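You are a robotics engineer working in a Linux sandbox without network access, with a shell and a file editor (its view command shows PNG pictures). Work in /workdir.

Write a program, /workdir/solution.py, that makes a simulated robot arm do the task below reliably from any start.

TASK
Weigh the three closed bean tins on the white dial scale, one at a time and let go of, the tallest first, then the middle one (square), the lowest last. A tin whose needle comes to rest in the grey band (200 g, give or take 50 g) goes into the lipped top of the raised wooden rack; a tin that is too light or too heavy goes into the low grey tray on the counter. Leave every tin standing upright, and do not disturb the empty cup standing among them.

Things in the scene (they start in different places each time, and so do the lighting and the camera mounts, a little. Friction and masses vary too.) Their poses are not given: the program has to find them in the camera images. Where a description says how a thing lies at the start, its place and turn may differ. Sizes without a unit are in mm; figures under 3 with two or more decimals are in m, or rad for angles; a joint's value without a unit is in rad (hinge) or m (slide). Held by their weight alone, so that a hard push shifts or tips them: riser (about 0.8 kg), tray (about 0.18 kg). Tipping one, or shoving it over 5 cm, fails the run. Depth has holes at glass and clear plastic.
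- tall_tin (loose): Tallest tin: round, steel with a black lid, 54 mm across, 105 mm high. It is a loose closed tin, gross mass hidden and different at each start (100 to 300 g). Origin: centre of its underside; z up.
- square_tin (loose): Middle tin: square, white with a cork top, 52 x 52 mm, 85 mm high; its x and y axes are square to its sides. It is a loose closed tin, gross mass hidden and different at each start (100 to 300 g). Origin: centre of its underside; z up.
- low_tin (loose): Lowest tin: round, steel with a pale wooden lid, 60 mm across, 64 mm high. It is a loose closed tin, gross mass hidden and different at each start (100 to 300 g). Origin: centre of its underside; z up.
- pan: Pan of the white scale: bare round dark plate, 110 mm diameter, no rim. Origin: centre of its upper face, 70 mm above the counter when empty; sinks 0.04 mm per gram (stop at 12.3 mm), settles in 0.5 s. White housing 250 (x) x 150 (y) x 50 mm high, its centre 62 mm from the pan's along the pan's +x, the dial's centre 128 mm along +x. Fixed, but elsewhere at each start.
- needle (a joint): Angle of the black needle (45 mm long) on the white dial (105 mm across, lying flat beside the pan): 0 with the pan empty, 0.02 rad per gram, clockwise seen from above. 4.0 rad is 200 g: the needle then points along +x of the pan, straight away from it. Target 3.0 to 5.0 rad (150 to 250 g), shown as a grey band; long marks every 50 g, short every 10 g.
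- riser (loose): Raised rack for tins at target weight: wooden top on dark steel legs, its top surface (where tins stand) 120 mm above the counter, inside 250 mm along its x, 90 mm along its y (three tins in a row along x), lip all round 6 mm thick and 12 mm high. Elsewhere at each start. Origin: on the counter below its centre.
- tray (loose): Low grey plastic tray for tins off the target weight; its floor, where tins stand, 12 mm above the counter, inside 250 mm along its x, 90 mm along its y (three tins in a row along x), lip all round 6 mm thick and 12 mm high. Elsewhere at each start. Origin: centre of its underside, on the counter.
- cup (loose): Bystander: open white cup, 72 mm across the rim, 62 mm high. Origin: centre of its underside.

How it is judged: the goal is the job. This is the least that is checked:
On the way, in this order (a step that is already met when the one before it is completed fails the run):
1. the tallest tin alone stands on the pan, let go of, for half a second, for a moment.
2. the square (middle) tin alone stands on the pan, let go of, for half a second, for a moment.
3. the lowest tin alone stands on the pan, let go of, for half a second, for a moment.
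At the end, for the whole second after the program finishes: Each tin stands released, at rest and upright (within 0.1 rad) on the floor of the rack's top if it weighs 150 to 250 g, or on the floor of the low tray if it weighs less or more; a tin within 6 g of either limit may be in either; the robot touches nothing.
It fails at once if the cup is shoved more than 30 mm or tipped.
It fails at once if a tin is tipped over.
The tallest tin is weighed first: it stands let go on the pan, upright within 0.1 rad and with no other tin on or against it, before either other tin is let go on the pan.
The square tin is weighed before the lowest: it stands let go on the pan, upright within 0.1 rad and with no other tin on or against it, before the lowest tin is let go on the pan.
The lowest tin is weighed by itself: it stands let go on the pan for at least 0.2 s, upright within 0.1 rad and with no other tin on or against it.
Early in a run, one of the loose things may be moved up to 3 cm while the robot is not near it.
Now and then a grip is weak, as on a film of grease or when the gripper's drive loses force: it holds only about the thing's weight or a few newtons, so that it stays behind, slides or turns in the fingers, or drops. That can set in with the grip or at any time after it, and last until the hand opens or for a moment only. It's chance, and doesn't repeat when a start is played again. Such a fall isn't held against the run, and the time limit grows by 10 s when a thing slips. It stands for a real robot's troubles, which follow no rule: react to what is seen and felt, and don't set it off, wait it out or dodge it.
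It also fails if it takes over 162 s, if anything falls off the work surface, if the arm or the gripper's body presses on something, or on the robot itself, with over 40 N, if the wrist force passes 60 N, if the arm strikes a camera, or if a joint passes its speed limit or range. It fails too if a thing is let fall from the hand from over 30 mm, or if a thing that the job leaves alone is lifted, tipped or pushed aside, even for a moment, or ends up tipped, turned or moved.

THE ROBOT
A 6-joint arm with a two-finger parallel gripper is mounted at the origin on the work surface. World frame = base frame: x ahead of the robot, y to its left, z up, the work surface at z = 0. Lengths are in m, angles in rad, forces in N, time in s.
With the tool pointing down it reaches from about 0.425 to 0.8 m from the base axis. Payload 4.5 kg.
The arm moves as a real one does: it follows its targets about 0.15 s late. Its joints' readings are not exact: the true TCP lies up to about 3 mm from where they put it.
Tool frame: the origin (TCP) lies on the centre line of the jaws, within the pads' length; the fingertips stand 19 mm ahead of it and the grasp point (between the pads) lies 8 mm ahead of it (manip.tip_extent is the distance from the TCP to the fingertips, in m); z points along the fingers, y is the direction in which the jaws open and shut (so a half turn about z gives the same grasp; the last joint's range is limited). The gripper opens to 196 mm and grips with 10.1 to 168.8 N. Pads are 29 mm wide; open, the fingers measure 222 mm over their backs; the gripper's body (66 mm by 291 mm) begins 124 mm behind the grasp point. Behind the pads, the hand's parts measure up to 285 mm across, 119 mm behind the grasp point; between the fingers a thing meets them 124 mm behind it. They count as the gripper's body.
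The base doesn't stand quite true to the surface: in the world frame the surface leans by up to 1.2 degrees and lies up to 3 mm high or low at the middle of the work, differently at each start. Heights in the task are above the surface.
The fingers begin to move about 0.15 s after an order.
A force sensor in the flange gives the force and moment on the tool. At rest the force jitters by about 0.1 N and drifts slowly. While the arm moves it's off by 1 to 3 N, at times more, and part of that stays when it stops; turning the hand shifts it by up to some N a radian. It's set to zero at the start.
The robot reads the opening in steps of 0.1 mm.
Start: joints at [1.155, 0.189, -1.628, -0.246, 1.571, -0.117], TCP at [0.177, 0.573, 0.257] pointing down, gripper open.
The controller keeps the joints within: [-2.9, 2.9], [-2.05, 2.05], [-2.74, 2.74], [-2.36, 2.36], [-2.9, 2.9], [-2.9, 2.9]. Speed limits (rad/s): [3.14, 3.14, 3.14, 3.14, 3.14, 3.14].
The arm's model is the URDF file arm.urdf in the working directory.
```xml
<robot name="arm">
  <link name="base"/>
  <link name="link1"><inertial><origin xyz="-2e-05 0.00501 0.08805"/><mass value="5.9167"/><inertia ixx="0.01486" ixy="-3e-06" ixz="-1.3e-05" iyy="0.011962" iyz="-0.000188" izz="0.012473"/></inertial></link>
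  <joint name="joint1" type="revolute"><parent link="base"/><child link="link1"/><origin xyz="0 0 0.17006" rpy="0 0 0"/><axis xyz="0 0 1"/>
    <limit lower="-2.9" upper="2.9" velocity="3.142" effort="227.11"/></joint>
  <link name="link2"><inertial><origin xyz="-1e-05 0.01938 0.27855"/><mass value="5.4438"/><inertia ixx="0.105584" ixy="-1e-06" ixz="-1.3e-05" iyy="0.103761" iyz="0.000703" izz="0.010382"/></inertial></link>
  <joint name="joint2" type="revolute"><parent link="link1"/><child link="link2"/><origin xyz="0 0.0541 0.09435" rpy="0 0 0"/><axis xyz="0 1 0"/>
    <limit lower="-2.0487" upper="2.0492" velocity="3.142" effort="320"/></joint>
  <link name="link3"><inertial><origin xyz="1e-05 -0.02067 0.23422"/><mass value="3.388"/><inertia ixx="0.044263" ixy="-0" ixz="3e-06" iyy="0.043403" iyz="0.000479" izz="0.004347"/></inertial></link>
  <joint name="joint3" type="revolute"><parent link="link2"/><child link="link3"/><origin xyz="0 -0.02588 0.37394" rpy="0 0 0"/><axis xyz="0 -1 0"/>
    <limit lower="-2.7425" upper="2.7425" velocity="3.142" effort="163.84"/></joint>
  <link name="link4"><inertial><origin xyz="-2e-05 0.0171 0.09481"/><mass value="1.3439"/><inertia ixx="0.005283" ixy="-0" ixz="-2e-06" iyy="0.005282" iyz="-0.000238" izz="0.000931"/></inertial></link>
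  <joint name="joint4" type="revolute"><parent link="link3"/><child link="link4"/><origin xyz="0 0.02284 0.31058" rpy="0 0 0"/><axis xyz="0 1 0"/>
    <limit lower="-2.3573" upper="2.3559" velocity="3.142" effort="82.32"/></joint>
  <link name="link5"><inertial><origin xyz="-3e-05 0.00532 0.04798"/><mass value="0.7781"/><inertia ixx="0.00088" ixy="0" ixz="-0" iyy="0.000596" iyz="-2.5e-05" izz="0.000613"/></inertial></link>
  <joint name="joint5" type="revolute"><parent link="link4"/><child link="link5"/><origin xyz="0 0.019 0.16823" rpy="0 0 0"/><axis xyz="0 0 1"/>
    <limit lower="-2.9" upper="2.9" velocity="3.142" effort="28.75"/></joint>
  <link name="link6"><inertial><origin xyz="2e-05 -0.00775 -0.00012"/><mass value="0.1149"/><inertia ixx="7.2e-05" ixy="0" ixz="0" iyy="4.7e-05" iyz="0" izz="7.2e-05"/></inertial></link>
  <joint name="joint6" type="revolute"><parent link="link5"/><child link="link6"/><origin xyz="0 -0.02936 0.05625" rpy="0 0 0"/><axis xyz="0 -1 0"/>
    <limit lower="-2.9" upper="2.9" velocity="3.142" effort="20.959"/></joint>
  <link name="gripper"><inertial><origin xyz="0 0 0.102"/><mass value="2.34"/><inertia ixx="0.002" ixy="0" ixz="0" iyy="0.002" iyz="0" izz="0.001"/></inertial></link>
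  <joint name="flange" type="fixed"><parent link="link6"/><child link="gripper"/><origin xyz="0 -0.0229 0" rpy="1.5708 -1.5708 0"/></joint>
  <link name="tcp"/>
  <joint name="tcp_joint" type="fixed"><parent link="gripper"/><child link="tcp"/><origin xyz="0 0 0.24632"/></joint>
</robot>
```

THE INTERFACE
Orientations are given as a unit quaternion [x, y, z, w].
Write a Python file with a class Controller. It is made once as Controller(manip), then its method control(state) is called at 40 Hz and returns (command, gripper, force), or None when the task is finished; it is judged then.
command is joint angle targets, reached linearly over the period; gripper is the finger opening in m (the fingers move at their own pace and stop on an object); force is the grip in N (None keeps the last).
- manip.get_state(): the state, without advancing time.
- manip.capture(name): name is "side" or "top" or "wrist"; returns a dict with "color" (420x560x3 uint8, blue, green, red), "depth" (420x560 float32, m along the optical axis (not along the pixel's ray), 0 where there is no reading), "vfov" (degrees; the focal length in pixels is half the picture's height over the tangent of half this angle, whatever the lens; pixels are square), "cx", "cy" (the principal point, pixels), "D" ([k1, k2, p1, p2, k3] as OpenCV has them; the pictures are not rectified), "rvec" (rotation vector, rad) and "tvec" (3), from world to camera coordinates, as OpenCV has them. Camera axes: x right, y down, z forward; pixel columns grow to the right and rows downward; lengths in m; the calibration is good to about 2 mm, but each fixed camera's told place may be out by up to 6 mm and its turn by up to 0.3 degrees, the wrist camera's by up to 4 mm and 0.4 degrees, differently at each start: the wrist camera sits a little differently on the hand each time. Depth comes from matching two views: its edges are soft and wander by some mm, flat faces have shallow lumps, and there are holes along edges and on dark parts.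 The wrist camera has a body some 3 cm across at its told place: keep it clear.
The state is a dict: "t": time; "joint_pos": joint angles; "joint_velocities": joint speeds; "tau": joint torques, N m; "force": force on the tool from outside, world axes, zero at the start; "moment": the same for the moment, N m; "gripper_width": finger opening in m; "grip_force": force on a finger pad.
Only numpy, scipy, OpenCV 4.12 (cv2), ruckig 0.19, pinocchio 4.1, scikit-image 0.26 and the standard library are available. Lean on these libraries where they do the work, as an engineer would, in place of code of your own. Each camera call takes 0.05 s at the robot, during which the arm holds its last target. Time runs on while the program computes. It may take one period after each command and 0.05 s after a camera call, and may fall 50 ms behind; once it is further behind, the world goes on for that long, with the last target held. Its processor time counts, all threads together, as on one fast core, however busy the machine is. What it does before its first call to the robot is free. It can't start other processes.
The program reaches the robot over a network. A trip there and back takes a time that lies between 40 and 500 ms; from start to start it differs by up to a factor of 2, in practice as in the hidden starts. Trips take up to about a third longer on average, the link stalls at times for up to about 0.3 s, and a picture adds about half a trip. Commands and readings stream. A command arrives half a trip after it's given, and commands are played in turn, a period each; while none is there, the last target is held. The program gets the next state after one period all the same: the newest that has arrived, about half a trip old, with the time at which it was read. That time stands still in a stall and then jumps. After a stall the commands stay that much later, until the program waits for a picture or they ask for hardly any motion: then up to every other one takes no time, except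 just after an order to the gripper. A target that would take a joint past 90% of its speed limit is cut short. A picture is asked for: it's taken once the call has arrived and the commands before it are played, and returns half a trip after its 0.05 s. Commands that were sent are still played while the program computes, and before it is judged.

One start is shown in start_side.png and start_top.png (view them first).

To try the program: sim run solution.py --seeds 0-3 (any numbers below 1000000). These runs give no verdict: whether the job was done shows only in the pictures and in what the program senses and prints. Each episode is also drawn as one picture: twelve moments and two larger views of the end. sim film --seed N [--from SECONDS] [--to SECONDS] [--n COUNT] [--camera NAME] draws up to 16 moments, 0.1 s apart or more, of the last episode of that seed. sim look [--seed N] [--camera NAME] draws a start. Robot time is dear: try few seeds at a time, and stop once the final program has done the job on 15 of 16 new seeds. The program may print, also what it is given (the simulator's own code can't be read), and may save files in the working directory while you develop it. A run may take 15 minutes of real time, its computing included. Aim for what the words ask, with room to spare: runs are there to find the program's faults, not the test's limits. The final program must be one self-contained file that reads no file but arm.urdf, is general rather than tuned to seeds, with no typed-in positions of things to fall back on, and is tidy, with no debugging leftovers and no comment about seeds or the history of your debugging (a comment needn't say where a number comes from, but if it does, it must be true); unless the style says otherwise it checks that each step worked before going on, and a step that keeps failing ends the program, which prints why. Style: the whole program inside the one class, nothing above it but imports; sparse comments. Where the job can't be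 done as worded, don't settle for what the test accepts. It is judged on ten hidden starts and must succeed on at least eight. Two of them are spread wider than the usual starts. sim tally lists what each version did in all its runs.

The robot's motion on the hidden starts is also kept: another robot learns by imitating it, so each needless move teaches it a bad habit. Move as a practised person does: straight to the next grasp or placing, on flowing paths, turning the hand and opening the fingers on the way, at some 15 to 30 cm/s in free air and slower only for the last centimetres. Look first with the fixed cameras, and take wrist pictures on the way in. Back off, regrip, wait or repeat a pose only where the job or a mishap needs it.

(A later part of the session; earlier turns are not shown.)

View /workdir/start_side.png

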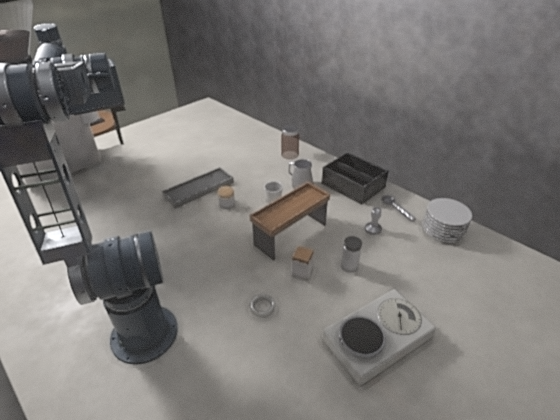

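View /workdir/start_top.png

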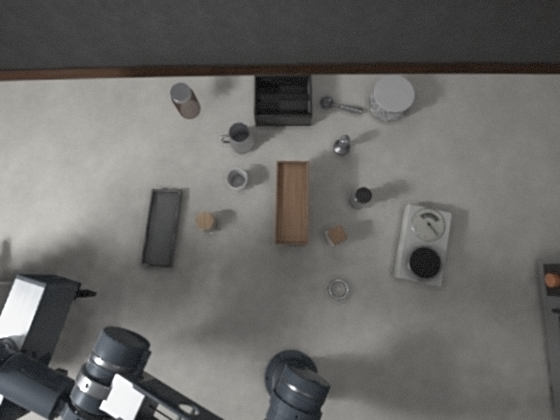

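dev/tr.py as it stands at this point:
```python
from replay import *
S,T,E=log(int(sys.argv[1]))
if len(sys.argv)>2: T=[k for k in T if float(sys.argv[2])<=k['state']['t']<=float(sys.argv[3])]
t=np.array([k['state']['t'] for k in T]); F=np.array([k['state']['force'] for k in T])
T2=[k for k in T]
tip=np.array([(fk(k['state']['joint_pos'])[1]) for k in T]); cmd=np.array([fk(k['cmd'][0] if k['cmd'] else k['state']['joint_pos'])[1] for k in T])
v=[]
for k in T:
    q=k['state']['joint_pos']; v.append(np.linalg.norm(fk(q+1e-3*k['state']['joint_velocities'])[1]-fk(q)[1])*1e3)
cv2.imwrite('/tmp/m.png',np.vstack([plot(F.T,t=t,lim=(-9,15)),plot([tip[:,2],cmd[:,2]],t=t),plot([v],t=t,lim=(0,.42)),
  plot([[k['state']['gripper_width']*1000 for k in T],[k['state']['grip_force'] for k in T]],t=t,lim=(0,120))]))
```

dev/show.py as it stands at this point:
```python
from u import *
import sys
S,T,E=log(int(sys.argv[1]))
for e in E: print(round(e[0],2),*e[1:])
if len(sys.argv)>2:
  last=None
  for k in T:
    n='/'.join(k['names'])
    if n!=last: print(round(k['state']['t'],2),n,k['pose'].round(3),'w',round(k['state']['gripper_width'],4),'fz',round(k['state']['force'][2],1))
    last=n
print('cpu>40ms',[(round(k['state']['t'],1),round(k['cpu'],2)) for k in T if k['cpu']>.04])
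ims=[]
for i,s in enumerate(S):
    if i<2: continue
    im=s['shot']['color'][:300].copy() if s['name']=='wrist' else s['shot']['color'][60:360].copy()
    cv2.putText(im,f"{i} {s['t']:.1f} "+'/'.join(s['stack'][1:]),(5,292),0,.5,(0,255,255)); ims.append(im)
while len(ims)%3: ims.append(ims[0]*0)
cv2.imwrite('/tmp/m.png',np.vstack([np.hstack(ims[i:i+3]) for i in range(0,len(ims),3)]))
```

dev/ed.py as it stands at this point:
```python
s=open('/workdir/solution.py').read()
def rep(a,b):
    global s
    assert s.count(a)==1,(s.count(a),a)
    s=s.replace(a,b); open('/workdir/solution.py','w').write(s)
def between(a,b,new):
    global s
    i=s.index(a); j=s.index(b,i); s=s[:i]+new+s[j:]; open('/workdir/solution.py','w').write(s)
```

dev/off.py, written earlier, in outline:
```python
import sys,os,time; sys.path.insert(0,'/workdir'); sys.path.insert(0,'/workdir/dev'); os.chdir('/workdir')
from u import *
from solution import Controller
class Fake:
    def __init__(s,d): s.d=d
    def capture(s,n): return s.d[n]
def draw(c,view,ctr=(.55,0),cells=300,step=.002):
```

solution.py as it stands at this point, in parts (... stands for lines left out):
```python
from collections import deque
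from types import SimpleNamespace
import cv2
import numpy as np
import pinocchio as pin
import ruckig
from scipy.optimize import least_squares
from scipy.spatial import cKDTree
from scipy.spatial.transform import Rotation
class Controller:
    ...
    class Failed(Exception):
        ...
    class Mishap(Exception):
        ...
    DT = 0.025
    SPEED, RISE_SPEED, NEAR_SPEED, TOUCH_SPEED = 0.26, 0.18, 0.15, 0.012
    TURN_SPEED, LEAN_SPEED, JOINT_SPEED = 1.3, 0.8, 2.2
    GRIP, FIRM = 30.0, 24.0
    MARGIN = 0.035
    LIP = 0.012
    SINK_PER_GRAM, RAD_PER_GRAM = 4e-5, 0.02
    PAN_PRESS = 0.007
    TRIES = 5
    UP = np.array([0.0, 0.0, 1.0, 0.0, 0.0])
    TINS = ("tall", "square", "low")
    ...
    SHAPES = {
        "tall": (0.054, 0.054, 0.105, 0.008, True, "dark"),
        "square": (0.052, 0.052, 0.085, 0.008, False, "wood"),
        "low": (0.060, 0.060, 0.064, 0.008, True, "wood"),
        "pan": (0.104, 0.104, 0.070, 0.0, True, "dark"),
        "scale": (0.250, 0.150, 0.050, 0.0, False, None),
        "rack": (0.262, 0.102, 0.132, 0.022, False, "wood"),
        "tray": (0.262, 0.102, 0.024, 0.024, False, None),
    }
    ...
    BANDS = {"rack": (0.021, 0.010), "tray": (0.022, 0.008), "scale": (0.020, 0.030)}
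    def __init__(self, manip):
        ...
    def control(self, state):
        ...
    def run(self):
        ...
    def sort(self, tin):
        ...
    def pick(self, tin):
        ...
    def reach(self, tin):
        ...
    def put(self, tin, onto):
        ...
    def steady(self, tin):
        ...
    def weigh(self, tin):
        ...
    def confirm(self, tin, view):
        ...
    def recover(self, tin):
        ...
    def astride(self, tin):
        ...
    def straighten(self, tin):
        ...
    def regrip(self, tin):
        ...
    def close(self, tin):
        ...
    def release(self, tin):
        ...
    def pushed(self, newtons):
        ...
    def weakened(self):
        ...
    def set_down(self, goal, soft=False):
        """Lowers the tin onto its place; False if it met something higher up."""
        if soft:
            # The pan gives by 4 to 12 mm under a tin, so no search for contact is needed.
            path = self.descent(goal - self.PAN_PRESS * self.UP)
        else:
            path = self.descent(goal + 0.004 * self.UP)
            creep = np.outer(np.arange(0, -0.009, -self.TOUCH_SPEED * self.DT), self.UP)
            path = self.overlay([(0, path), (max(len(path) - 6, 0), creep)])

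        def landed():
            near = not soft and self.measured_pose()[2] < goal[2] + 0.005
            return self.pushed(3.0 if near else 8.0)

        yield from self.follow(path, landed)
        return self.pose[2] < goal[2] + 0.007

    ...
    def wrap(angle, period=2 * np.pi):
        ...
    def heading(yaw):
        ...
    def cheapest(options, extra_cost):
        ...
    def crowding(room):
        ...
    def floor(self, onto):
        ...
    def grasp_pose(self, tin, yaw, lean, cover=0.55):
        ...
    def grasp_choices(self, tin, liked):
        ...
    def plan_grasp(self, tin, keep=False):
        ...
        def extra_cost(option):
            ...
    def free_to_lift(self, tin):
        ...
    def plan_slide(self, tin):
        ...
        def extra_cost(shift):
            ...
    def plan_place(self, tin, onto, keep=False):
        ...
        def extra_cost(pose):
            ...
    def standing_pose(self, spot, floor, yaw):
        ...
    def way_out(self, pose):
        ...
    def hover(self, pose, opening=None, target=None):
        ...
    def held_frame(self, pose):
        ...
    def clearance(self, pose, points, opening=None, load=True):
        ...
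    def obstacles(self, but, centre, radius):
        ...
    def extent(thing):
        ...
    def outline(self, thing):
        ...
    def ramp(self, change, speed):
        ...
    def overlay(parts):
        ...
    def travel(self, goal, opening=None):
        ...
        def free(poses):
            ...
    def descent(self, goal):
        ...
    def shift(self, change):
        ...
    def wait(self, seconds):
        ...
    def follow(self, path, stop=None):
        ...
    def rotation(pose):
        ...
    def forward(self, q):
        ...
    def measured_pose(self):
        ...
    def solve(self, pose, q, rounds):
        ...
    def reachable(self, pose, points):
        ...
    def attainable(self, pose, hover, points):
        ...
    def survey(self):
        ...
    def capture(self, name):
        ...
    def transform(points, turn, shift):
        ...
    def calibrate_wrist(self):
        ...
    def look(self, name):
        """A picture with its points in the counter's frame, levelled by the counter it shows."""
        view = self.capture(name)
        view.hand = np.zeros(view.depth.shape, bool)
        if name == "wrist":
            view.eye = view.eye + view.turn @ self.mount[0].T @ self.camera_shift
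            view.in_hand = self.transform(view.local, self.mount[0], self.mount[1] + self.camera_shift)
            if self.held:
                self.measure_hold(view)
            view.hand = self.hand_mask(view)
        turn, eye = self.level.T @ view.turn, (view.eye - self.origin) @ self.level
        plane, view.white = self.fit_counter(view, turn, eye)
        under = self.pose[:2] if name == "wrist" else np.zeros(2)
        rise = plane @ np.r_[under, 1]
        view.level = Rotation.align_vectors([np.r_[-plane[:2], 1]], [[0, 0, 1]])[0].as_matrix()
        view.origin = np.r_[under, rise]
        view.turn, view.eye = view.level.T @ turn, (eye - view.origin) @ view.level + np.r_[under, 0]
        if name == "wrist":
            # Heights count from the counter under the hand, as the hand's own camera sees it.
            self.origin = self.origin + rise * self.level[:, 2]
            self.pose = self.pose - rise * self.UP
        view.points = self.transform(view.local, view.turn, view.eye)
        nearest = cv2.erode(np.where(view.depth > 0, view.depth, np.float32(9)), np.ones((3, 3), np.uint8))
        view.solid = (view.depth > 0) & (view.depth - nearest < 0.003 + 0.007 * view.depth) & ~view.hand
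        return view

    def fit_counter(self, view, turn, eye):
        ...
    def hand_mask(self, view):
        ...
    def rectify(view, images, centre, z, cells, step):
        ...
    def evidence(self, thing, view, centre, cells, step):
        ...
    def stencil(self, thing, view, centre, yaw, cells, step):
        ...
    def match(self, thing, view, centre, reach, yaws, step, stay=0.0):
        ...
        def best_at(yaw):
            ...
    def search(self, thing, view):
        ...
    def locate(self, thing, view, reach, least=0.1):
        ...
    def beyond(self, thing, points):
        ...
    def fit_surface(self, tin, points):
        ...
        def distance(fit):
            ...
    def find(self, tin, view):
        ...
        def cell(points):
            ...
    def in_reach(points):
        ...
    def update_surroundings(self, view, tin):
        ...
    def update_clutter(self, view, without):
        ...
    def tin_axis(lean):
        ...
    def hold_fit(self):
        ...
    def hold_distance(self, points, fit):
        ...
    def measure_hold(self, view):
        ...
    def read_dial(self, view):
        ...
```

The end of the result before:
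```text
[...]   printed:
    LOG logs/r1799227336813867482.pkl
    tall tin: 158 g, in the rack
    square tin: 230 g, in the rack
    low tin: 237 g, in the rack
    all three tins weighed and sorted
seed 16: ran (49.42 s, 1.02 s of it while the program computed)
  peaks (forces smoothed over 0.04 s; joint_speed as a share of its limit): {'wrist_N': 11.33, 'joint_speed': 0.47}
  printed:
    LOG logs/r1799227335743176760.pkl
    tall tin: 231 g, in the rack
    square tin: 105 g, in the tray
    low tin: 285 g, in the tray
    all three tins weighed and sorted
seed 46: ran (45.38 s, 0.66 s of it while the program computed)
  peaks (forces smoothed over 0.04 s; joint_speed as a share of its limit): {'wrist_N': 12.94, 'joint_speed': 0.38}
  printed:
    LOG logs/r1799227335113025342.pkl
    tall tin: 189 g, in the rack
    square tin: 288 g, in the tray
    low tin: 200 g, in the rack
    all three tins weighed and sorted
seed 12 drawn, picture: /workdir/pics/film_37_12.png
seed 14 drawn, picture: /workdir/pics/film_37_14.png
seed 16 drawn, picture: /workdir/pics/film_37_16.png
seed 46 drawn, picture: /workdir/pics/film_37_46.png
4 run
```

```bash
cd /workdir; cat > dev/ends.py <<'E'
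import cv2,numpy as np,sys,glob,os
ims=[]
for s in sys.argv[1:]:
    f=max(glob.glob(f'/workdir/pics/film_*_{s}.png'),key=os.path.getmtime); im=cv2.imread(f)
    a=cv2.resize(im[35:200,60:280],(400,300),interpolation=cv2.INTER_CUBIC); b=cv2.resize(im[450+35:450+200,960:1180],(400,300),interpolation=cv2.INTER_CUBIC)
    c=im[675+60:675+360,600+100:600+520]; t=np.hstack([b,c]); t=np.clip(t*1.3,0,255).astype('u1'); cv2.putText(t,s,(5,25),0,.8,(0,0,255),2); ims.append(t)
if len(ims)%2: ims.append(ims[0]*0)
cv2.imwrite('/tmp/e.png',np.vstack([np.hstack(ims[i:i+2]) for i in range(0,len(ims),2)]))
E
python3 dev/ends.py 12 14 16 46; python3 dev/tr.py 14;  python3 dev/show.py 14 v | grep -v -e dial -e ' top '; python3 dev/tr.py 14
```

View /tmp/e.png

View /tmp/m.png

```text
0.0 grasp tall [ 0.662 -0.088  0.047  0.651  0.   ] 0.086
4.03 locate tall wrist True 0.83 [ 0.668 -0.094  0.   ] moved [ 6. -6.  0.]
4.03 grasp tall [ 0.668 -0.094  0.047  0.651  0.   ] 0.086
8.71 hold [ 0.   0.  47.2  0. ] [-1.1  0.  46.3  0. ]
8.71 locate pan wrist True 0.34 [0.37   0.436  0.0292] moved [ 1. -3.  0.]
11.12 locate tall wrist True 0.5 [0.3706 0.4372 0.5292] moved [ 0.6  1.2 -0. ]
15.32 hold [ 0.1 -0.  45.5  0. ] [-0.6 -0.  44.3  0. ]
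15.32 locate rack wrist True 0.73 [ 0.588  -0.304   0.0642] moved [  8.  -6. -15.]
17.26 locate tall wrist True 0.6 [ 0.5128 -0.3095  0.0642] moved [ 2.6 -0.5 -0. ]
17.26 grasp square [0.55  0.286 0.038 0.612 0.   ] 0.084
20.72 locate square wrist True 0.76 [0.556  0.284  0.5469] moved [  6.   -2.  -65.4]
20.72 grasp square [0.556 0.284 0.038 0.547 0.   ] 0.084
24.24 hold [ 0.   0.  38.3  0. ] [-1.1  0.  38.   0. ]
24.24 locate pan wrist True 0.27 [0.37   0.436  0.0292] moved [0. 0. 0.]
26.59 locate square wrist True 0.6 [0.3695 0.439  0.5208] moved [-0.5  3.  -8.4]
30.95 hold [-0.1 -0.  40.1  0. ] [-1.  -0.  39.3  0. ]
30.95 locate rack wrist True 0.12 [ 0.584  -0.302   0.0642] moved [-4.  2.  0.]
32.58 locate square wrist True 0.63 [ 0.6642 -0.299   0.0684] moved [ 2.4 -2.   4.2]
32.58 grasp low [ 0.553 -0.215  0.029 -1.524  0.   ] 0.092
34.94 locate low wrist True 0.75 [ 0.558 -0.223  0.   ] moved [ 5. -8.  0.]
34.94 locate tall wrist True 0.94 [ 0.5128 -0.3115  0.0642] moved [ 0. -2.  0.]
34.94 locate square wrist True 0.87 [ 0.6657 -0.3003  0.0787] moved [ 1.5 -1.2 10.3]
34.94 locate rack wrist True 0.51 [ 0.586  -0.304   0.0642] moved [ 2. -2.  0.]
34.94 grasp low [ 0.558 -0.223  0.029 -1.524  0.   ] 0.092
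37.72 hold [ 0.   0.  28.8  0. ] [-2.6  0.  28.1  0. ]
41.23 hold [-2.6  0.  28.1  0. ] [-2.2  0.  28.   0. ]
41.23 locate pan wrist True 0.18 [0.371  0.438  0.0292] moved [1. 2. 0.]
43.55 locate low wrist True 0.66 [ 0.371   0.439  -0.7208] moved [0. 1. 0.]
47.8 hold [-2.9 -0.  30.3  0. ] [-2.4 -0.  29.5  0. ]
47.8 locate rack wrist True 0.31 [ 0.586  -0.302   0.0642] moved [0. 2. 0.]
50.08 locate low wrist True 0.82 [ 0.595  -0.302   0.0642] moved [9. 0. 0.]
0.0 sort/pick/reach/travel/follow [ 0.179  0.571  0.244  1.272 -0.005] w 0.1965 fz 0.0
4.03 sort/pick/reach/follow [ 0.662 -0.088  0.125  0.651 -0.   ] w 0.086 fz -0.6
5.18 sort/pick/close/wait/follow [ 0.668 -0.094  0.047  0.651  0.   ] w 0.086 fz -1.1
5.61 sort/put/travel/follow [ 0.668 -0.094  0.047  0.651  0.   ] w 0.0536 fz -0.3
8.71 sort/put/set_down/follow [0.369 0.439 0.157 0.529 0.   ] w 0.0536 fz -0.8
9.68 sort/put/release/wait/follow [0.371 0.437 0.109 0.529 0.   ] w 0.0536 fz 2.2
10.0 sort/weigh/wait/follow [0.371 0.437 0.109 0.529 0.   ] w 0.0716 fz -0.1
11.12 sort/regrip/close/wait/follow [0.371 0.437 0.109 0.529 0.   ] w 0.078 fz -0.1
11.68 sort/put/travel/follow [0.371 0.437 0.109 0.529 0.   ] w 0.0536 fz -0.4
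15.32 sort/put/set_down/follow [ 0.502 -0.304  0.212  0.079  0.   ] w 0.0536 fz -2.4
16.74 sort/put/release/wait/follow [ 0.511 -0.309  0.166  0.064  0.   ] w 0.0536 fz 6.1
17.26 sort/pick/reach/travel/follow [ 0.511 -0.309  0.166  0.064  0.   ] w 0.0716 fz -0.3
20.72 sort/pick/reach/follow [0.55  0.286 0.102 0.61  0.   ] w 0.084 fz 2.0
21.92 sort/pick/close/wait/follow [0.556 0.284 0.038 0.547 0.   ] w 0.084 fz -1.4
22.33 sort/put/travel/follow [0.556 0.284 0.038 0.547 0.   ] w 0.0519 fz 0.5
24.24 sort/put/set_down/follow [0.37  0.436 0.148 0.529 0.   ] w 0.0519 fz -3.1
25.14 sort/put/release/wait/follow [0.371 0.437 0.101 0.529 0.   ] w 0.0519 fz 1.2
25.47 sort/weigh/wait/follow [0.371 0.437 0.101 0.529 0.   ] w 0.0698 fz -0.6
26.59 sort/regrip/close/wait/follow [0.371 0.437 0.101 0.529 0.   ] w 0.076 fz -0.3
27.15 sort/put/travel/follow [0.371 0.437 0.101 0.529 0.   ] w 0.0519 fz -0.5
30.95 sort/put/set_down/follow [ 0.666 -0.299  0.206  0.064  0.   ] w 0.0519 fz -2.3
32.26 sort/put/release/wait/follow [ 0.663 -0.297  0.161  0.064  0.   ] w 0.0519 fz 3.7
32.58 sort/pick/reach/travel/follow [ 0.663 -0.297  0.161  0.064  0.   ] w 0.0687 fz -0.3
34.94 sort/pick/reach/follow [ 0.553 -0.215  0.164 -1.524  0.   ] w 0.092 fz -1.3
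36.64 sort/pick/close/wait/follow [ 0.558 -0.223  0.029 -1.524  0.   ] w 0.092 fz -1.9
37.12 sort/pick/shift/follow [ 0.558 -0.223  0.029 -1.524  0.   ] w 0.0595 fz 0.5
37.72 sort/put/travel/follow [ 0.566 -0.207  0.029 -1.524  0.   ] w 0.0595 fz -0.7
41.23 sort/put/set_down/follow [ 0.372  0.434  0.138 -0.721  0.   ] w 0.0595 fz -3.2
42.11 sort/put/release/wait/follow [ 0.373  0.437  0.091 -0.721  0.   ] w 0.0595 fz 0.8
42.43 sort/weigh/wait/follow [ 0.373  0.437  0.091 -0.721  0.   ] w 0.0776 fz 0.2
43.55 sort/regrip/close/wait/follow [ 0.373  0.437  0.091 -0.721  0.   ] w 0.084 fz 0.4
44.08 sort/put/travel/follow [ 0.373  0.437  0.091 -0.721  0.   ] w 0.0595 fz 0.4
47.8 sort/put/set_down/follow [ 0.589 -0.303  0.292  0.064  0.   ] w 0.0595 fz -1.6
49.76 sort/put/release/wait/follow [ 0.588 -0.302  0.152  0.064  0.   ] w 0.0595 fz 2.8
50.08 shift/follow [ 0.588 -0.302  0.151  0.064  0.   ] w 0.0763 fz 0.2
51.13 wait/follow [ 0.588 -0.302  0.216  0.064  0.   ] w 0.084 fz 0.2
51.33  [ 0.588 -0.302  0.216  0.064  0.   ] w 0.084 fz -0.5
cpu>40ms [(0.0, 0.89), (4.0, 0.16), (5.6, 0.09), (8.7, 0.09), (10.9, 0.05), (11.1, 0.21), (11.7, 0.06), (15.3, 0.19), (17.3, 0.08), (20.7, 0.12), (24.2, 0.11), (26.4, 0.05), (26.6, 0.14), (27.1, 0.1), (30.9, 0.23), (32.6, 0.14), (34.9, 0.25), (37.7, 0.11), (41.2, 0.09), (43.5, 0.05), (44.1, 0.09), (47.8, 0.24), (50.1, 0.07)]
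```

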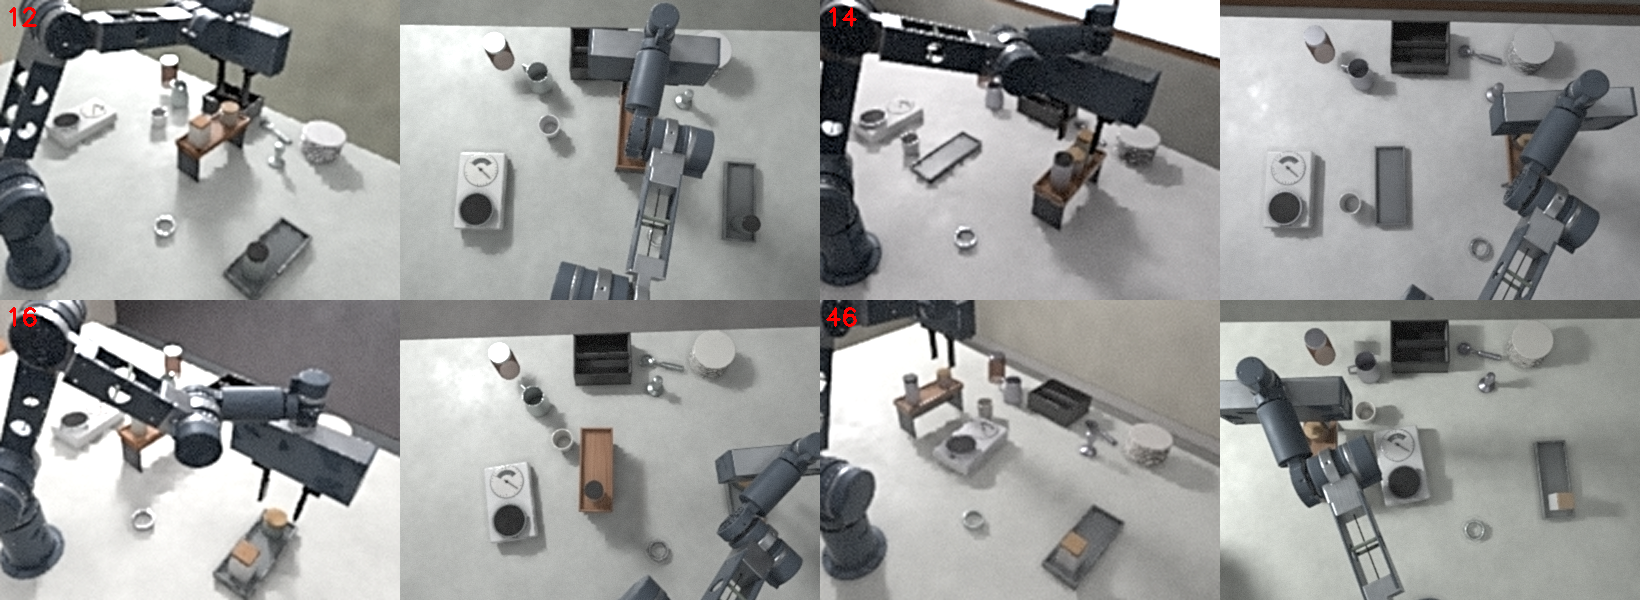

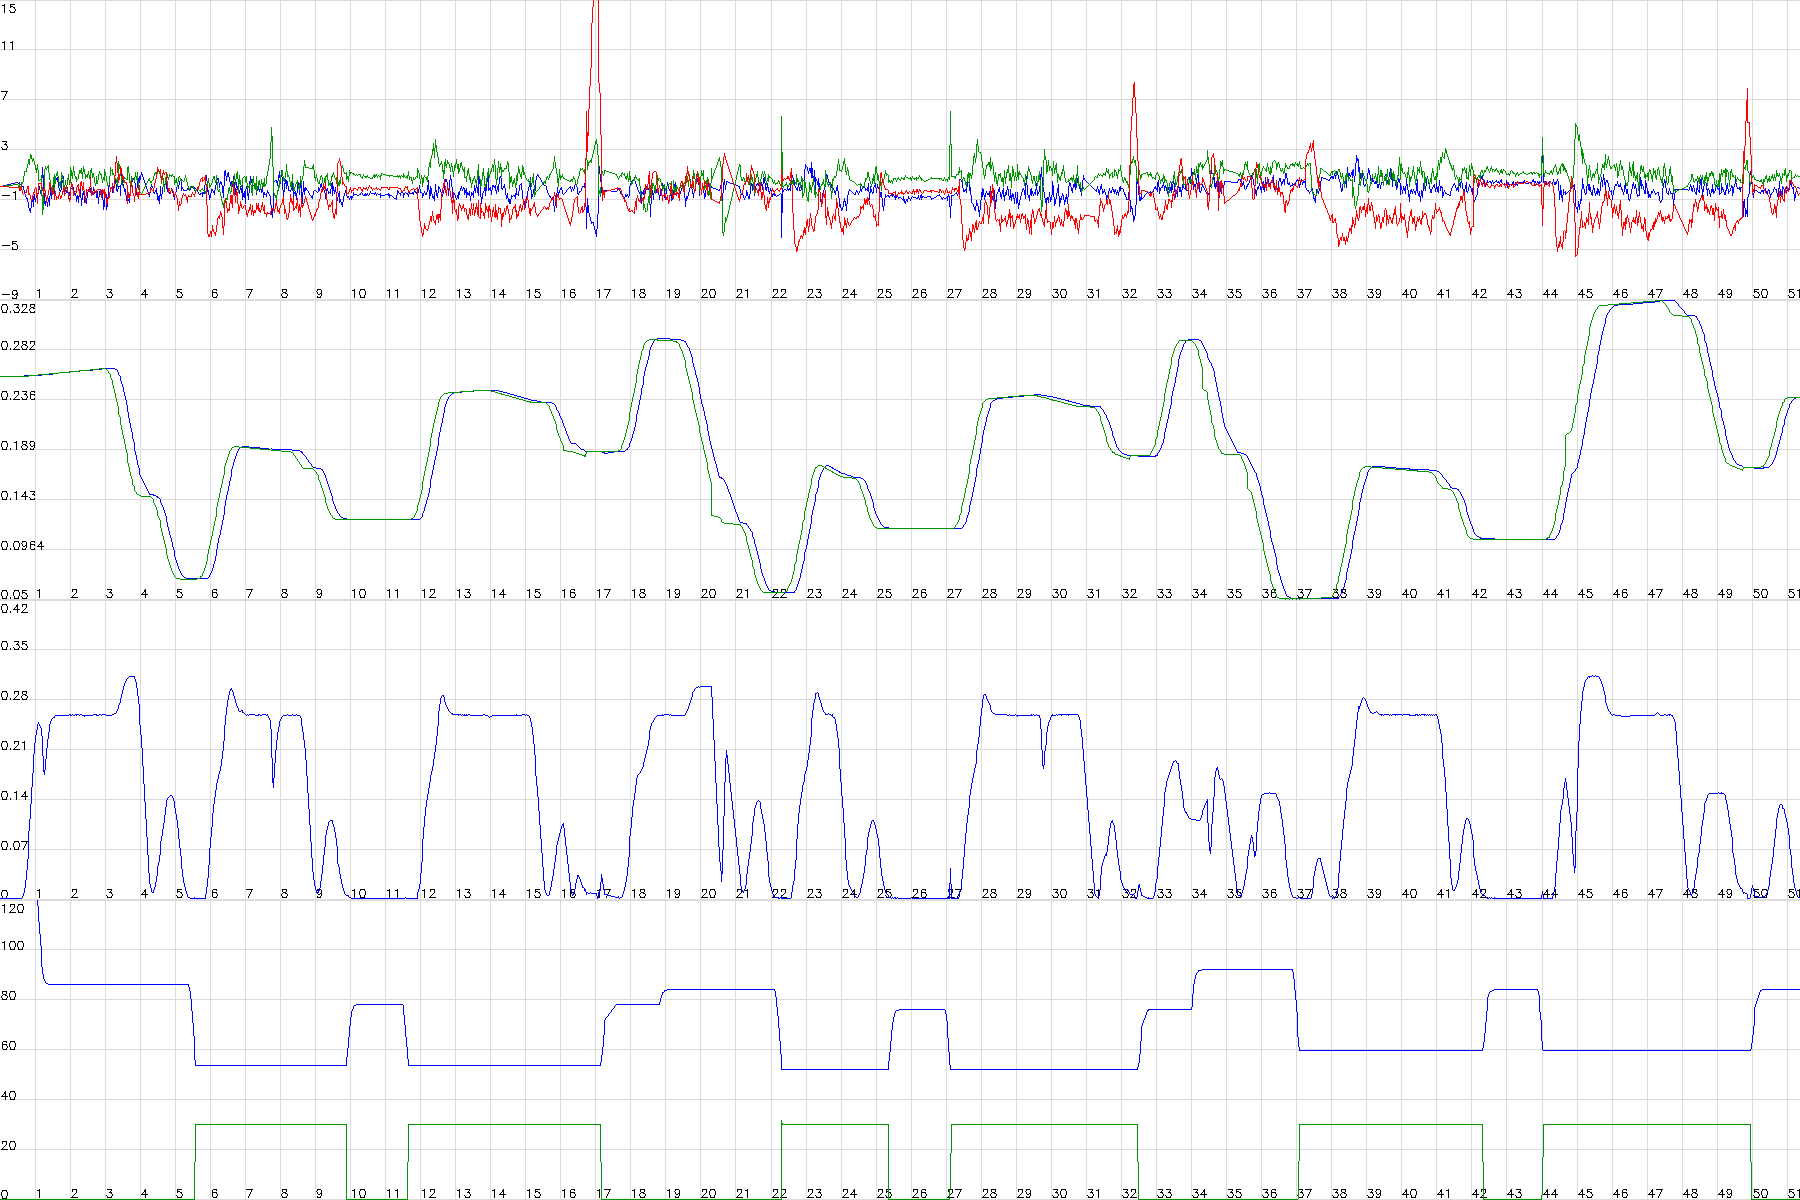

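```bash
cd /workdir/dev; python3 - <<'E'
from ed import *
rep("np.arange(0, -0.009, -self","np.arange(0, -0.007, -self")
rep('''        nearest = cv2.erode(np.where(view.depth > 0, view.depth, np.float32(9))''','''        view.hand |= (view.depth > 0) & (cv2.magnitude(*cv2.split(view.points)[:2]) < 0.25)
        nearest = cv2.erode(np.where(view.depth > 0, view.depth, np.float32(9))''')
import ed
ed.s=open('/workdir/solution.py').read().replace('view.hand','view.robot'); open('/workdir/solution.py','w').write(ed.s)
E
cat > feas2.py <<'E'
from off import *
import copy,collections
rng=np.random.default_rng(int(sys.argv[1])); res=collections.Counter(); cpu=[]
def play(c,g,pts=None):
    m=1
    for q,o,f in g:
        c.state['joint_pos']=q
        if pts is not None: m=min(m,c.clearance(c.pose,pts))
    return m
for i in range(12):
    d=load(i); c0=Controller(Fake(d)); c0.state=d['state']; c0.survey()
    for k in range(12):
        c=Controller(Fake(d)); c.__dict__.update(copy.deepcopy({k:v for k,v in c0.__dict__.items() if k not in('manip','model','data','job','rays')}))
        tin=c.tins[k%3]; r=c.rack; c.grips.append(30)
        for t,o in zip(c.tins[:k%3],(-.078,.078)): t.xy=r.xy+o*c.heading(r.yaw); t.base=.12; t.yaw=r.yaw
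        for n in range(300):
            off=rng.uniform(.045,.1); al=rng.uniform(-.15,.15)
            tin.xy=r.xy+al*c.heading(r.yaw)+rng.choice([-1,1])*off*c.heading(r.yaw+np.pi/2); tin.yaw=rng.uniform(-.8,.8)
            P=c.obstacles(tin,tin.xy,1); P=P[P[:,2]<.107]
            if c.beyond(tin,P).min()>.015 and .425<np.hypot(*tin.xy)<.72 and abs(tin.xy[1])<.32: break
        else: continue
        c.pose=np.r_[c.pan.xy,.25,0,0]; c.q=c.solve(c.pose,np.r_[0,c.q_start[1:]],30)[0]; c.q_gap*=0
        c.state=dict(d['state'],joint_pos=c.q,gripper_width=.08,grip_force=30); c.opening=.08
        stage='grasp'; info=''
        try:
            t0=time.process_time(); g,o=c.plan_grasp(tin); cpu.append(time.process_time()-t0); stage='go'; P=c.obstacles(tin,tin.xy,1)
            skew=0 if tin.round else abs(c.wrap(g[3]-tin.yaw,np.pi/2)); w=tin.width*(np.cos(skew)+np.sin(skew))
            a=play(c,c.travel(c.hover(g,o,tin),o),P); b=play(c,c.follow(c.descent(g)),P); c.state['gripper_width']=w; play(c,c.close(tin))
            info=f'lean {g[4]:.2f} skew {skew:.2f} gap {(o-w)*500:.0f} travel {a*1000:.0f} in {b*1000:.0f}'
            if not c.free_to_lift(tin):
                stage='slide'; sh=c.plan_slide(tin); play(c,c.shift(sh)); tin.xy=c.held_frame(c.pose)[1][:2]; info+=f' slide {np.linalg.norm(sh)*1000:.0f}'
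                if not c.free_to_lift(tin):
                    c.held=None; c.opening=w+.024; e=play(c,c.straighten(tin),P); info+=f' str {e*1000:.0f} astride {c.astride(tin)}'; b=min(b,e); play(c,c.close(tin))
                    if not c.free_to_lift(tin): raise c.Failed('not free')
            stage='place'; p=c.plan_place(tin,c.pan); stage='carry'; e=play(c,c.travel(c.hover(p)),P); info+=f' carry {e*1000:.0f}'
            stage='ok' if min(a,b,e)>.004 and skew<.01 else 'skew' if min(a,b,e)>.004 else 'tight'
        except (c.Failed,AssertionError) as e: stage+=' '+str(e)[:20]
        res[stage]+=1
        if stage!='ok' : print(i,tin.name,stage,'off %.0f along %.0f yaw %.2f'%(off*1000,al*1000,tin.yaw-r.yaw),info)
print(res,np.percentile(cpu,[50,90,100]))
E
export OMP_NUM_THREADS=1 OPENBLAS_NUM_THREADS=1; python3 feas2.py 0
```

```text
0 tall grasp there is no room for off 65 along 21 yaw -0.18 
1 low tight off 59 along -76 yaw 0.32 lean 0.70 skew 0.00 gap 16 travel 32 in 2 slide 42 str 12 astride True carry 12
2 square skew off 55 along -34 yaw -0.25 lean 0.50 skew 0.26 gap 16 travel 32 in 13 slide 42 str 30 astride True carry 13
2 low tight off 50 along -77 yaw 0.63 lean 0.70 skew 0.00 gap 7 travel 31 in 0 slide 74 str 9 astride True carry 9
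2 tall slide not free off 74 along 73 yaw 0.59 lean 0.50 skew 0.00 gap 16 travel 32 in 10 slide 10 str 8 astride True
2 square skew off 55 along -6 yaw -0.22 lean 0.70 skew 0.26 gap 16 travel 30 in 19 slide 50 str 32 astride True carry 20
2 tall grasp there is no room for off 48 along -79 yaw 0.16 
2 square slide not free off 67 along 49 yaw 0.60 lean 0.70 skew 0.00 gap 7 travel 31 in 4 slide 26 str -8 astride False
5 tall slide not free off 58 along 50 yaw -0.69 lean 0.50 skew 0.00 gap 16 travel 33 in 8 slide 26 str -1 astride False
6 square skew off 71 along 36 yaw -0.39 lean 0.25 skew 0.26 gap 11 travel 31 in 11 slide 42 carry 16
9 square skew off 67 along 22 yaw 0.47 lean 0.70 skew 0.26 gap 16 travel 29 in 19 slide 42 str 29 astride True carry 18
9 square skew off 57 along 45 yaw -0.39 lean 0.70 skew 0.26 gap 16 travel 30 in 16 slide 50 str 27 astride True carry 19
10 tall tight off 60 along 57 yaw -0.52 lean 0.50 skew 0.00 gap 16 travel 34 in 9 slide 82 str 1 astride False carry 13
10 square skew off 83 along 88 yaw -0.70 lean 0.00 skew 0.52 gap 16 travel 31 in 10 slide 34 carry 18
10 low tight off 50 along 69 yaw 0.42 lean 0.50 skew 0.00 gap 7 travel 32 in 3 slide 50 str 14 astride True carry 19
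11 square skew off 94 along -51 yaw 0.87 lean 0.00 skew 0.52 gap 16 travel 31 in 15 slide 18 carry 16
11 low tight off 91 along 31 yaw 0.03 lean 0.25 skew 0.00 gap 11 travel 31 in 13 carry 4
11 low tight off 89 along 31 yaw 0.28 lean 0.25 skew 0.00 gap 11 travel 35 in 13 carry 2
Counter({'ok': 114, 'skew': 7, 'tight': 6, 'slide not free': 3, 'grasp there is no room for': 2}) [0.0514 0.2567 0.6713]
```

```bash
cd /workdir; cat solution.py | head -330; awk 'length>120{print FILENAME": "FNR": "length}' solution.py
```

```bash
cd /workdir; awk 'length>120{print FNR": "$0}' solution.py; grep -n "seen" solution.py
```

```text
from collections import deque
from types import SimpleNamespace

import cv2
import numpy as np
import pinocchio as pin
import ruckig
from scipy.optimize import least_squares
from scipy.spatial import cKDTree
from scipy.spatial.transform import Rotation


class Controller:
    """Weighs the tins in turn and sorts them into the rack or the tray.

    Everything is planned in a frame levelled to the counter. A hand pose is (x, y, z, yaw, lean):
    the point midway between the fingertips, the heading of the hand's camera side, and how far
    the hand leans to that side. The job is a generator that yields one command per period.
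    """

    class Failed(Exception):
        """The job cannot go on."""

    class Mishap(Exception):
        """The tin has to be found and gripped anew."""

    DT = 0.025
    SPEED, RISE_SPEED, NEAR_SPEED, TOUCH_SPEED = 0.26, 0.18, 0.15, 0.012
    TURN_SPEED, LEAN_SPEED, JOINT_SPEED = 1.3, 0.8, 2.2
    GRIP, FIRM = 30.0, 24.0
    MARGIN = 0.035
    LIP = 0.012
    SINK_PER_GRAM, RAD_PER_GRAM = 4e-5, 0.02
    PAN_PRESS = 0.007
    TRIES = 5
    UP = np.array([0.0, 0.0, 1.0, 0.0, 0.0])
    TINS = ("tall", "square", "low")
    # length, width, height of the top, depth of the coloured part below the top, round, colour
    SHAPES = {
        "tall": (0.054, 0.054, 0.105, 0.008, True, "dark"),
        "square": (0.052, 0.052, 0.085, 0.008, False, "wood"),
        "low": (0.060, 0.060, 0.064, 0.008, True, "wood"),
        "pan": (0.104, 0.104, 0.070, 0.0, True, "dark"),
        "scale": (0.250, 0.150, 0.050, 0.0, False, None),
        "rack": (0.262, 0.102, 0.132, 0.022, False, "wood"),
        "tray": (0.262, 0.102, 0.024, 0.024, False, None),
    }
    # how far below and above its top a depth reading still counts as part of a thing
    BANDS = {"rack": (0.021, 0.010), "tray": (0.022, 0.008), "scale": (0.020, 0.030)}

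    def __init__(self, manip):
        cv2.setNumThreads(1)
        self.manip = manip
        self.model = pin.buildModelFromUrdf("arm.urdf")
        self.data = self.model.createData()
        self.tcp = self.model.getFrameId("tcp")
        self.things = {
            name: SimpleNamespace(name=name, length=s[0], width=s[1], height=s[2], skirt=s[3], round=s[4],
                                  colour=s[5], xy=None, yaw=0.0, base=0.0, lying=False)
            for name, s in self.SHAPES.items()}
        self.tins = [self.things[name] for name in self.TINS]
        self.pan, self.rack, self.tray = (self.things[name] for name in ("pan", "rack", "tray"))
        self.level, self.origin = np.eye(3), np.zeros(3)
        self.rays = {}
        self.clutter = np.empty((0, 3))
        self.forces, self.grips = deque(maxlen=16), deque(maxlen=4)
        self.held = None
        self.job = self.run()

    def control(self, state):
        self.state = state
        self.forces.append(state["force"][2])
        self.grips.append(state["grip_force"])
        try:
            return next(self.job, None)
        except self.Failed as why:
            print(f"stopped: {why}")
            return None

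    # ---- the job

    def run(self):
        self.survey()
        for tin in self.tins:
            yield from self.sort(tin)
        yield from self.shift(self.hover(self.pose) - self.pose)
        yield from self.wait(0.2)
        print("all three tins weighed and sorted")

    def sort(self, tin):
        # Wrist pictures taken for earlier tins counted this one as clutter.
        self.clutter, grams = self.surveyed, None
        for _ in range(self.TRIES):
            try:
                yield from self.pick(tin)
                # A tin that was picked up lying is stood up on the pan, where the hand has room to lean.
                if grams is None or tin.lying:
                    yield from self.put(tin, self.pan)
                    grams = yield from self.weigh(tin)
                    yield from self.regrip(tin)
                home = self.rack if 150 <= grams <= 250 else self.tray
                yield from self.put(tin, home)
                self.confirm(tin, self.look("wrist"))
                print(f"{tin.name} tin: {grams:.0f} g, in the {home.name}")
                return
            except self.Mishap as why:
                print(f"{tin.name} tin: {why}")
                yield from self.recover(tin)
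        raise self.Failed(f"the {tin.name} tin was not sorted in {self.TRIES} tries")

    def pick(self, tin):
        """Ends with the tin gripped and free to rise; one under the rack's edge is drawn out first."""
        for _ in range(3):
            if self.astride(tin):
                yield from self.regrip(tin)
            else:
                yield from self.reach(tin)
                yield from self.close(tin)
            if self.free_to_lift(tin):
                return
            yield from self.shift(self.plan_slide(tin))
            self.look("wrist")
            tin.xy = self.held_frame(self.pose)[1][:2]
            if self.free_to_lift(tin):
                return
            yield from self.release(tin)
            yield from self.straighten(tin)
            self.confirm(tin, self.look("wrist"))
        raise self.Failed(f"the {tin.name} tin could not be drawn clear")

    def reach(self, tin):
        grasp, opening = self.plan_grasp(tin)
        for _ in range(3):
            yield from self.travel(self.hover(grasp, opening, tin), opening)
            view, expected = self.look("wrist"), tin.xy
            if not self.locate(tin, view, 0.045):
                raise self.Mishap("not where it was expected")
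            self.update_surroundings(view, tin)
            grasp, opening = self.plan_grasp(tin, keep=True)
            rolling = tin.lying and np.linalg.norm(tin.xy - expected) > 0.008
            if np.abs(grasp[3:] - self.pose[3:]).max() < 0.3 and not rolling:
                break
        else:
            raise self.Mishap("keeps moving")
        self.opening = opening
        if (yield from self.follow(self.descent(grasp), lambda: self.pushed(8.0))):
            raise self.Mishap("the fingers met something on the way in")

    def put(self, tin, onto):
        for _ in range(4):
            if (yield from self.travel(self.hover(self.plan_place(tin, onto)))):
                yield from self.steady(tin)
                continue
            view = self.look("wrist")
            seen = self.locate(onto, view, 0.045)
            if onto is self.pan:
                empty = self.wrap(self.read_dial(view), 2 * np.pi / self.RAD_PER_GRAM)
                self.tare = empty if abs(empty) < 5 else 0.0
            elif not seen:
                continue
            if (yield from self.set_down(self.plan_place(tin, onto, keep=True), soft=onto is self.pan)):
                tin.yaw, tin.base, tin.lying = self.pose[3], self.floor(onto), False
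                yield from self.release(tin)
                return
        raise self.Failed(f"the {onto.name} is not seen, or something is in the way on it")

    def steady(self, tin):
        """The grip gave way: sees how the tin hangs now, and puts it back if it has hardly left its place."""
        self.held.weak = True
        yield from self.wait(0.2)
        self.look("wrist")
        if not tin.lying and np.linalg.norm(self.held_frame(self.pose)[1][:2] - tin.xy) < 0.035:
            if (yield from self.set_down(self.standing_pose(tin.xy, tin.base, self.pose[3]))):
                yield from self.release(tin)
                raise self.Mishap("the grip went weak")

    def weigh(self, tin):
        tin.base -= self.PAN_PRESS
        if abs(self.pose[4]) > 0.12:
            yield from self.straighten(tin)
            yield from self.wait(0.15)
        else:
            yield from self.wait(0.9)
        last = np.nan
        for _ in range(10):
            view = self.look("wrist")
            grams = self.read_dial(view) - self.tare
            if abs(grams - last) < 1.2:
                tin.base = self.pan.height - self.SINK_PER_GRAM * min(grams, 300)
                self.confirm(tin, view)
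                return grams
            last = grams
            yield from self.wait(0.1)
        raise self.Failed("the needle could not be read at rest")

    def confirm(self, tin, view):
        if not self.locate(tin, view, 0.015):
            raise self.Mishap("does not stand where it was put")

    def recover(self, tin):
        self.held = None
        self.opening = max(self.state["gripper_width"], tin.width + 0.024)
        yield from self.wait(0.5)
        view = self.look("wrist")
        if (not tin.lying and self.locate(tin, view, 0.03, least=0.3)) or self.find(tin, view):
            return
        for camera, pose in (("wrist", np.r_[self.pose[:2], 0.28, self.pose[3], 0]), ("top", self.start)):
            yield from self.travel(pose)
            yield from self.wait(0.2)
            if self.find(tin, self.look(camera)):
                return
        raise self.Failed(f"the {tin.name} tin cannot be found")

    # ---- the hand

    def astride(self, tin):
        """True if the open fingers already stand on both sides of the tin."""
        if tin.lying or abs(self.pose[4]) > 0.3 or self.pose[2] > tin.base + tin.height:
            return False
        grasp = self.grasp_pose(tin, *self.pose[3:])
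        x, y, _ = np.abs((grasp - self.pose)[:3] @ self.rotation(self.pose))
        return x < 0.03 and y < 0.012 and self.clearance(grasp, self.obstacles(tin, tin.xy, 0.3)) > 0.003

    def straighten(self, tin):
        yield from self.shift(self.grasp_pose(tin, self.pose[3], 0.0) - self.pose)

    def regrip(self, tin):
        turn = 0.0 if tin.round else self.wrap(tin.yaw - self.pose[3], np.pi / 2)
        grasp = self.grasp_pose(tin, self.pose[3] + turn, self.pose[4])
        if abs(turn) < 0.2 or self.clearance(grasp, self.obstacles(tin, tin.xy, 0.3)) < 0.008:
            grasp = self.grasp_pose(tin, *self.pose[3:])
        if (np.abs(grasp - self.pose) > [0.008, 0.008, 0.009, 0.1, 0.1]).any():
            yield from self.shift(grasp - self.pose)
        yield from self.close(tin)

    def close(self, tin):
        self.opening = 0.0
        width, touching = self.state["gripper_width"], 0
        for _ in range(80):
            yield from self.wait(self.DT)
            last, width = width, self.state["gripper_width"]
            touching += self.grips[-1] > 1
            if width < tin.width - 0.002:
                raise self.Mishap("the fingers did not close squarely on it")
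            if abs(width - last) < 3e-4 and self.grips[-1] > self.FIRM:
                break
            if touching > 12:
                raise self.Mishap("the grip is weak")
        else:
            raise self.Failed("the fingers do not close")
        foot, lean = np.r_[tin.xy, tin.base], self.pose[4]
        if tin.lying:
            foot += np.r_[-tin.height / 2 * self.heading(tin.yaw), tin.width / 2]
            lean -= np.pi / 2 * np.sign(np.cos(self.pose[3] - tin.yaw))
        foot = (foot - self.pose[:3]) @ self.rotation(self.pose) * [1, 0, 1]
        self.held = SimpleNamespace(tin=tin, foot=foot, lean=lean, width=width, weak=False)

    def release(self, tin):
        square_on = tin.round or self.state["gripper_width"] < tin.width + 0.004
        self.opening = (tin.width if square_on else np.hypot(tin.width, tin.length)) + 0.024
        tin.xy, self.held = self.held_frame(self.pose)[1][:2], None
        for _ in range(80):
            yield from self.wait(self.DT)
            if self.state["gripper_width"] > self.opening - 0.008:
                return
        raise self.Failed("the fingers do not open")

    def pushed(self, newtons):
        return self.forces[-1] - np.median(self.forces) > newtons

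    def weakened(self):
        return self.held and not self.held.weak and max(self.grips) < self.FIRM

    def set_down(self, goal, soft=False):
        """Lowers the tin onto its place; False if it met something higher up."""
        if soft:
            # The pan gives by 4 to 12 mm under a tin, so no search for contact is needed.
            path = self.descent(goal - self.PAN_PRESS * self.UP)
        else:
            path = self.descent(goal + 0.004 * self.UP)
            creep = np.outer(np.arange(0, -0.007, -self.TOUCH_SPEED * self.DT), self.UP)
            path = self.overlay([(0, path), (max(len(path) - 6, 0), creep)])

        def landed():
            near = not soft and self.measured_pose()[2] < goal[2] + 0.005
            return self.pushed(3.0 if near else 8.0)

        yield from self.follow(path, landed)
        return self.pose[2] < goal[2] + 0.007

    # ---- planning

    @staticmethod
    def wrap(angle, period=2 * np.pi):
        return (angle + period / 2) % period - period / 2

    @staticmethod
    def heading(yaw):
        return np.array([np.cos(yaw), np.sin(yaw)])

    @staticmethod
    def cheapest(options, extra_cost):
        best, best_cost = None, np.inf
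        for cost, option in sorted(options, key=lambda o: o[0]):
            if cost >= best_cost:
                break
            cost += extra_cost(option)
            if cost < best_cost:
                best, best_cost = option, cost
        return best

    @staticmethod
    def crowding(room):
        return 4 * (max(0.016 - room, 0) / 0.016) ** 2 if room > 0 else np.inf

    def floor(self, onto):
        return onto.height if onto is self.pan else onto.height - self.LIP

    def grasp_pose(self, tin, yaw, lean, cover=0.55):
        if tin.lying:
            point, depth = np.r_[tin.xy + 0.1 * tin.height * self.heading(tin.yaw), tin.width / 2 + 0.002], 0.012
        else:
            point, depth = np.r_[tin.xy, (1 - cover) * tin.height + 0.018], 0.018
        pose = np.r_[point, yaw, lean] + tin.base * self.UP
        pose[:3] += depth * self.rotation(pose)[:, 2]
        return pose

    def grasp_choices(self, tin, liked):
        """Cost, yaw, lean and breadth between the fingers of each way to take the tin."""
        if tin.lying:
solution.py: 351: 123
solution.py: 357: 126
solution.py: 490: 122
solution.py: 512: 123
solution.py: 618: 130
solution.py: 814: 126
solution.py: 858: 123
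solution.py: 901: 121
solution.py: 939: 123
```

```text
351:                 options += [(cost + self.crowding(gap + 0.002) + 2 * (0.55 - cover), (yaw, lean, cover, breadth + 2 * gap))
357:             return crowded if np.isinf(crowded) or self.attainable(pose, pose + 0.08 * self.way_out(pose), points) else np.inf
490:         size = max(np.linalg.norm(change[:3]) / speed, abs(change[3]) / self.TURN_SPEED, abs(change[4]) / self.LEAN_SPEED)
512:         points = self.obstacles(self.held and self.held.tin, start[:2] + flat[:2] / 2, np.linalg.norm(flat[:2]) / 2 + 0.25)
618:         return min(wrist[:, 2].min(), camera[2] + 0.06) > 0.11 and (np.linalg.norm(points[:, None] - wrist, axis=2) > 0.085).all()
814:         xy, yaw, thing.seen = self.match(thing, view, thing.xy, reach, thing.yaw + turns, 0.001 if small else 0.002, stay=0.3)
858:         fresh = (points[:, 2] > cv2.dilate(ground, np.ones((5, 5), np.uint8))[cell(points)] + 0.02) & self.in_reach(points)
901:             gone = ((pixels > 0) & (pixels < view.depth.shape[::-1]) & (np.abs(local[:, :2]) < local[:, 2:])).all(axis=1)
939:                    for slide in np.arange(-0.012, 0.06, 0.006) for lean in held.lean + np.array([0, -0.3, 0.3, -0.6, 0.6])]
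155:            seen = self.locate(onto, view, 0.045)
159:            elif not seen:
165:        raise self.Failed(f"the {onto.name} is not seen, or something is in the way on it")
643:                raise self.Failed(f"'{thing.name}' is not seen by the top camera")
646:            raise self.Failed("the pan is not seen by the top camera")
781:        """Best place and yaw within reach of centre, and the share of the top that is seen there."""
809:        """Updates the thing's place from a picture; False, and no change, if too little of it is seen."""
814:        xy, yaw, thing.seen = self.match(thing, view, thing.xy, reach, thing.yaw + turns, 0.001 if small else 0.002, stay=0.3)
815:        if thing.seen < (least if small else 0.03):
896:        """Keeps points of what must not be touched: adds what is seen and drops what is seen through."""
```

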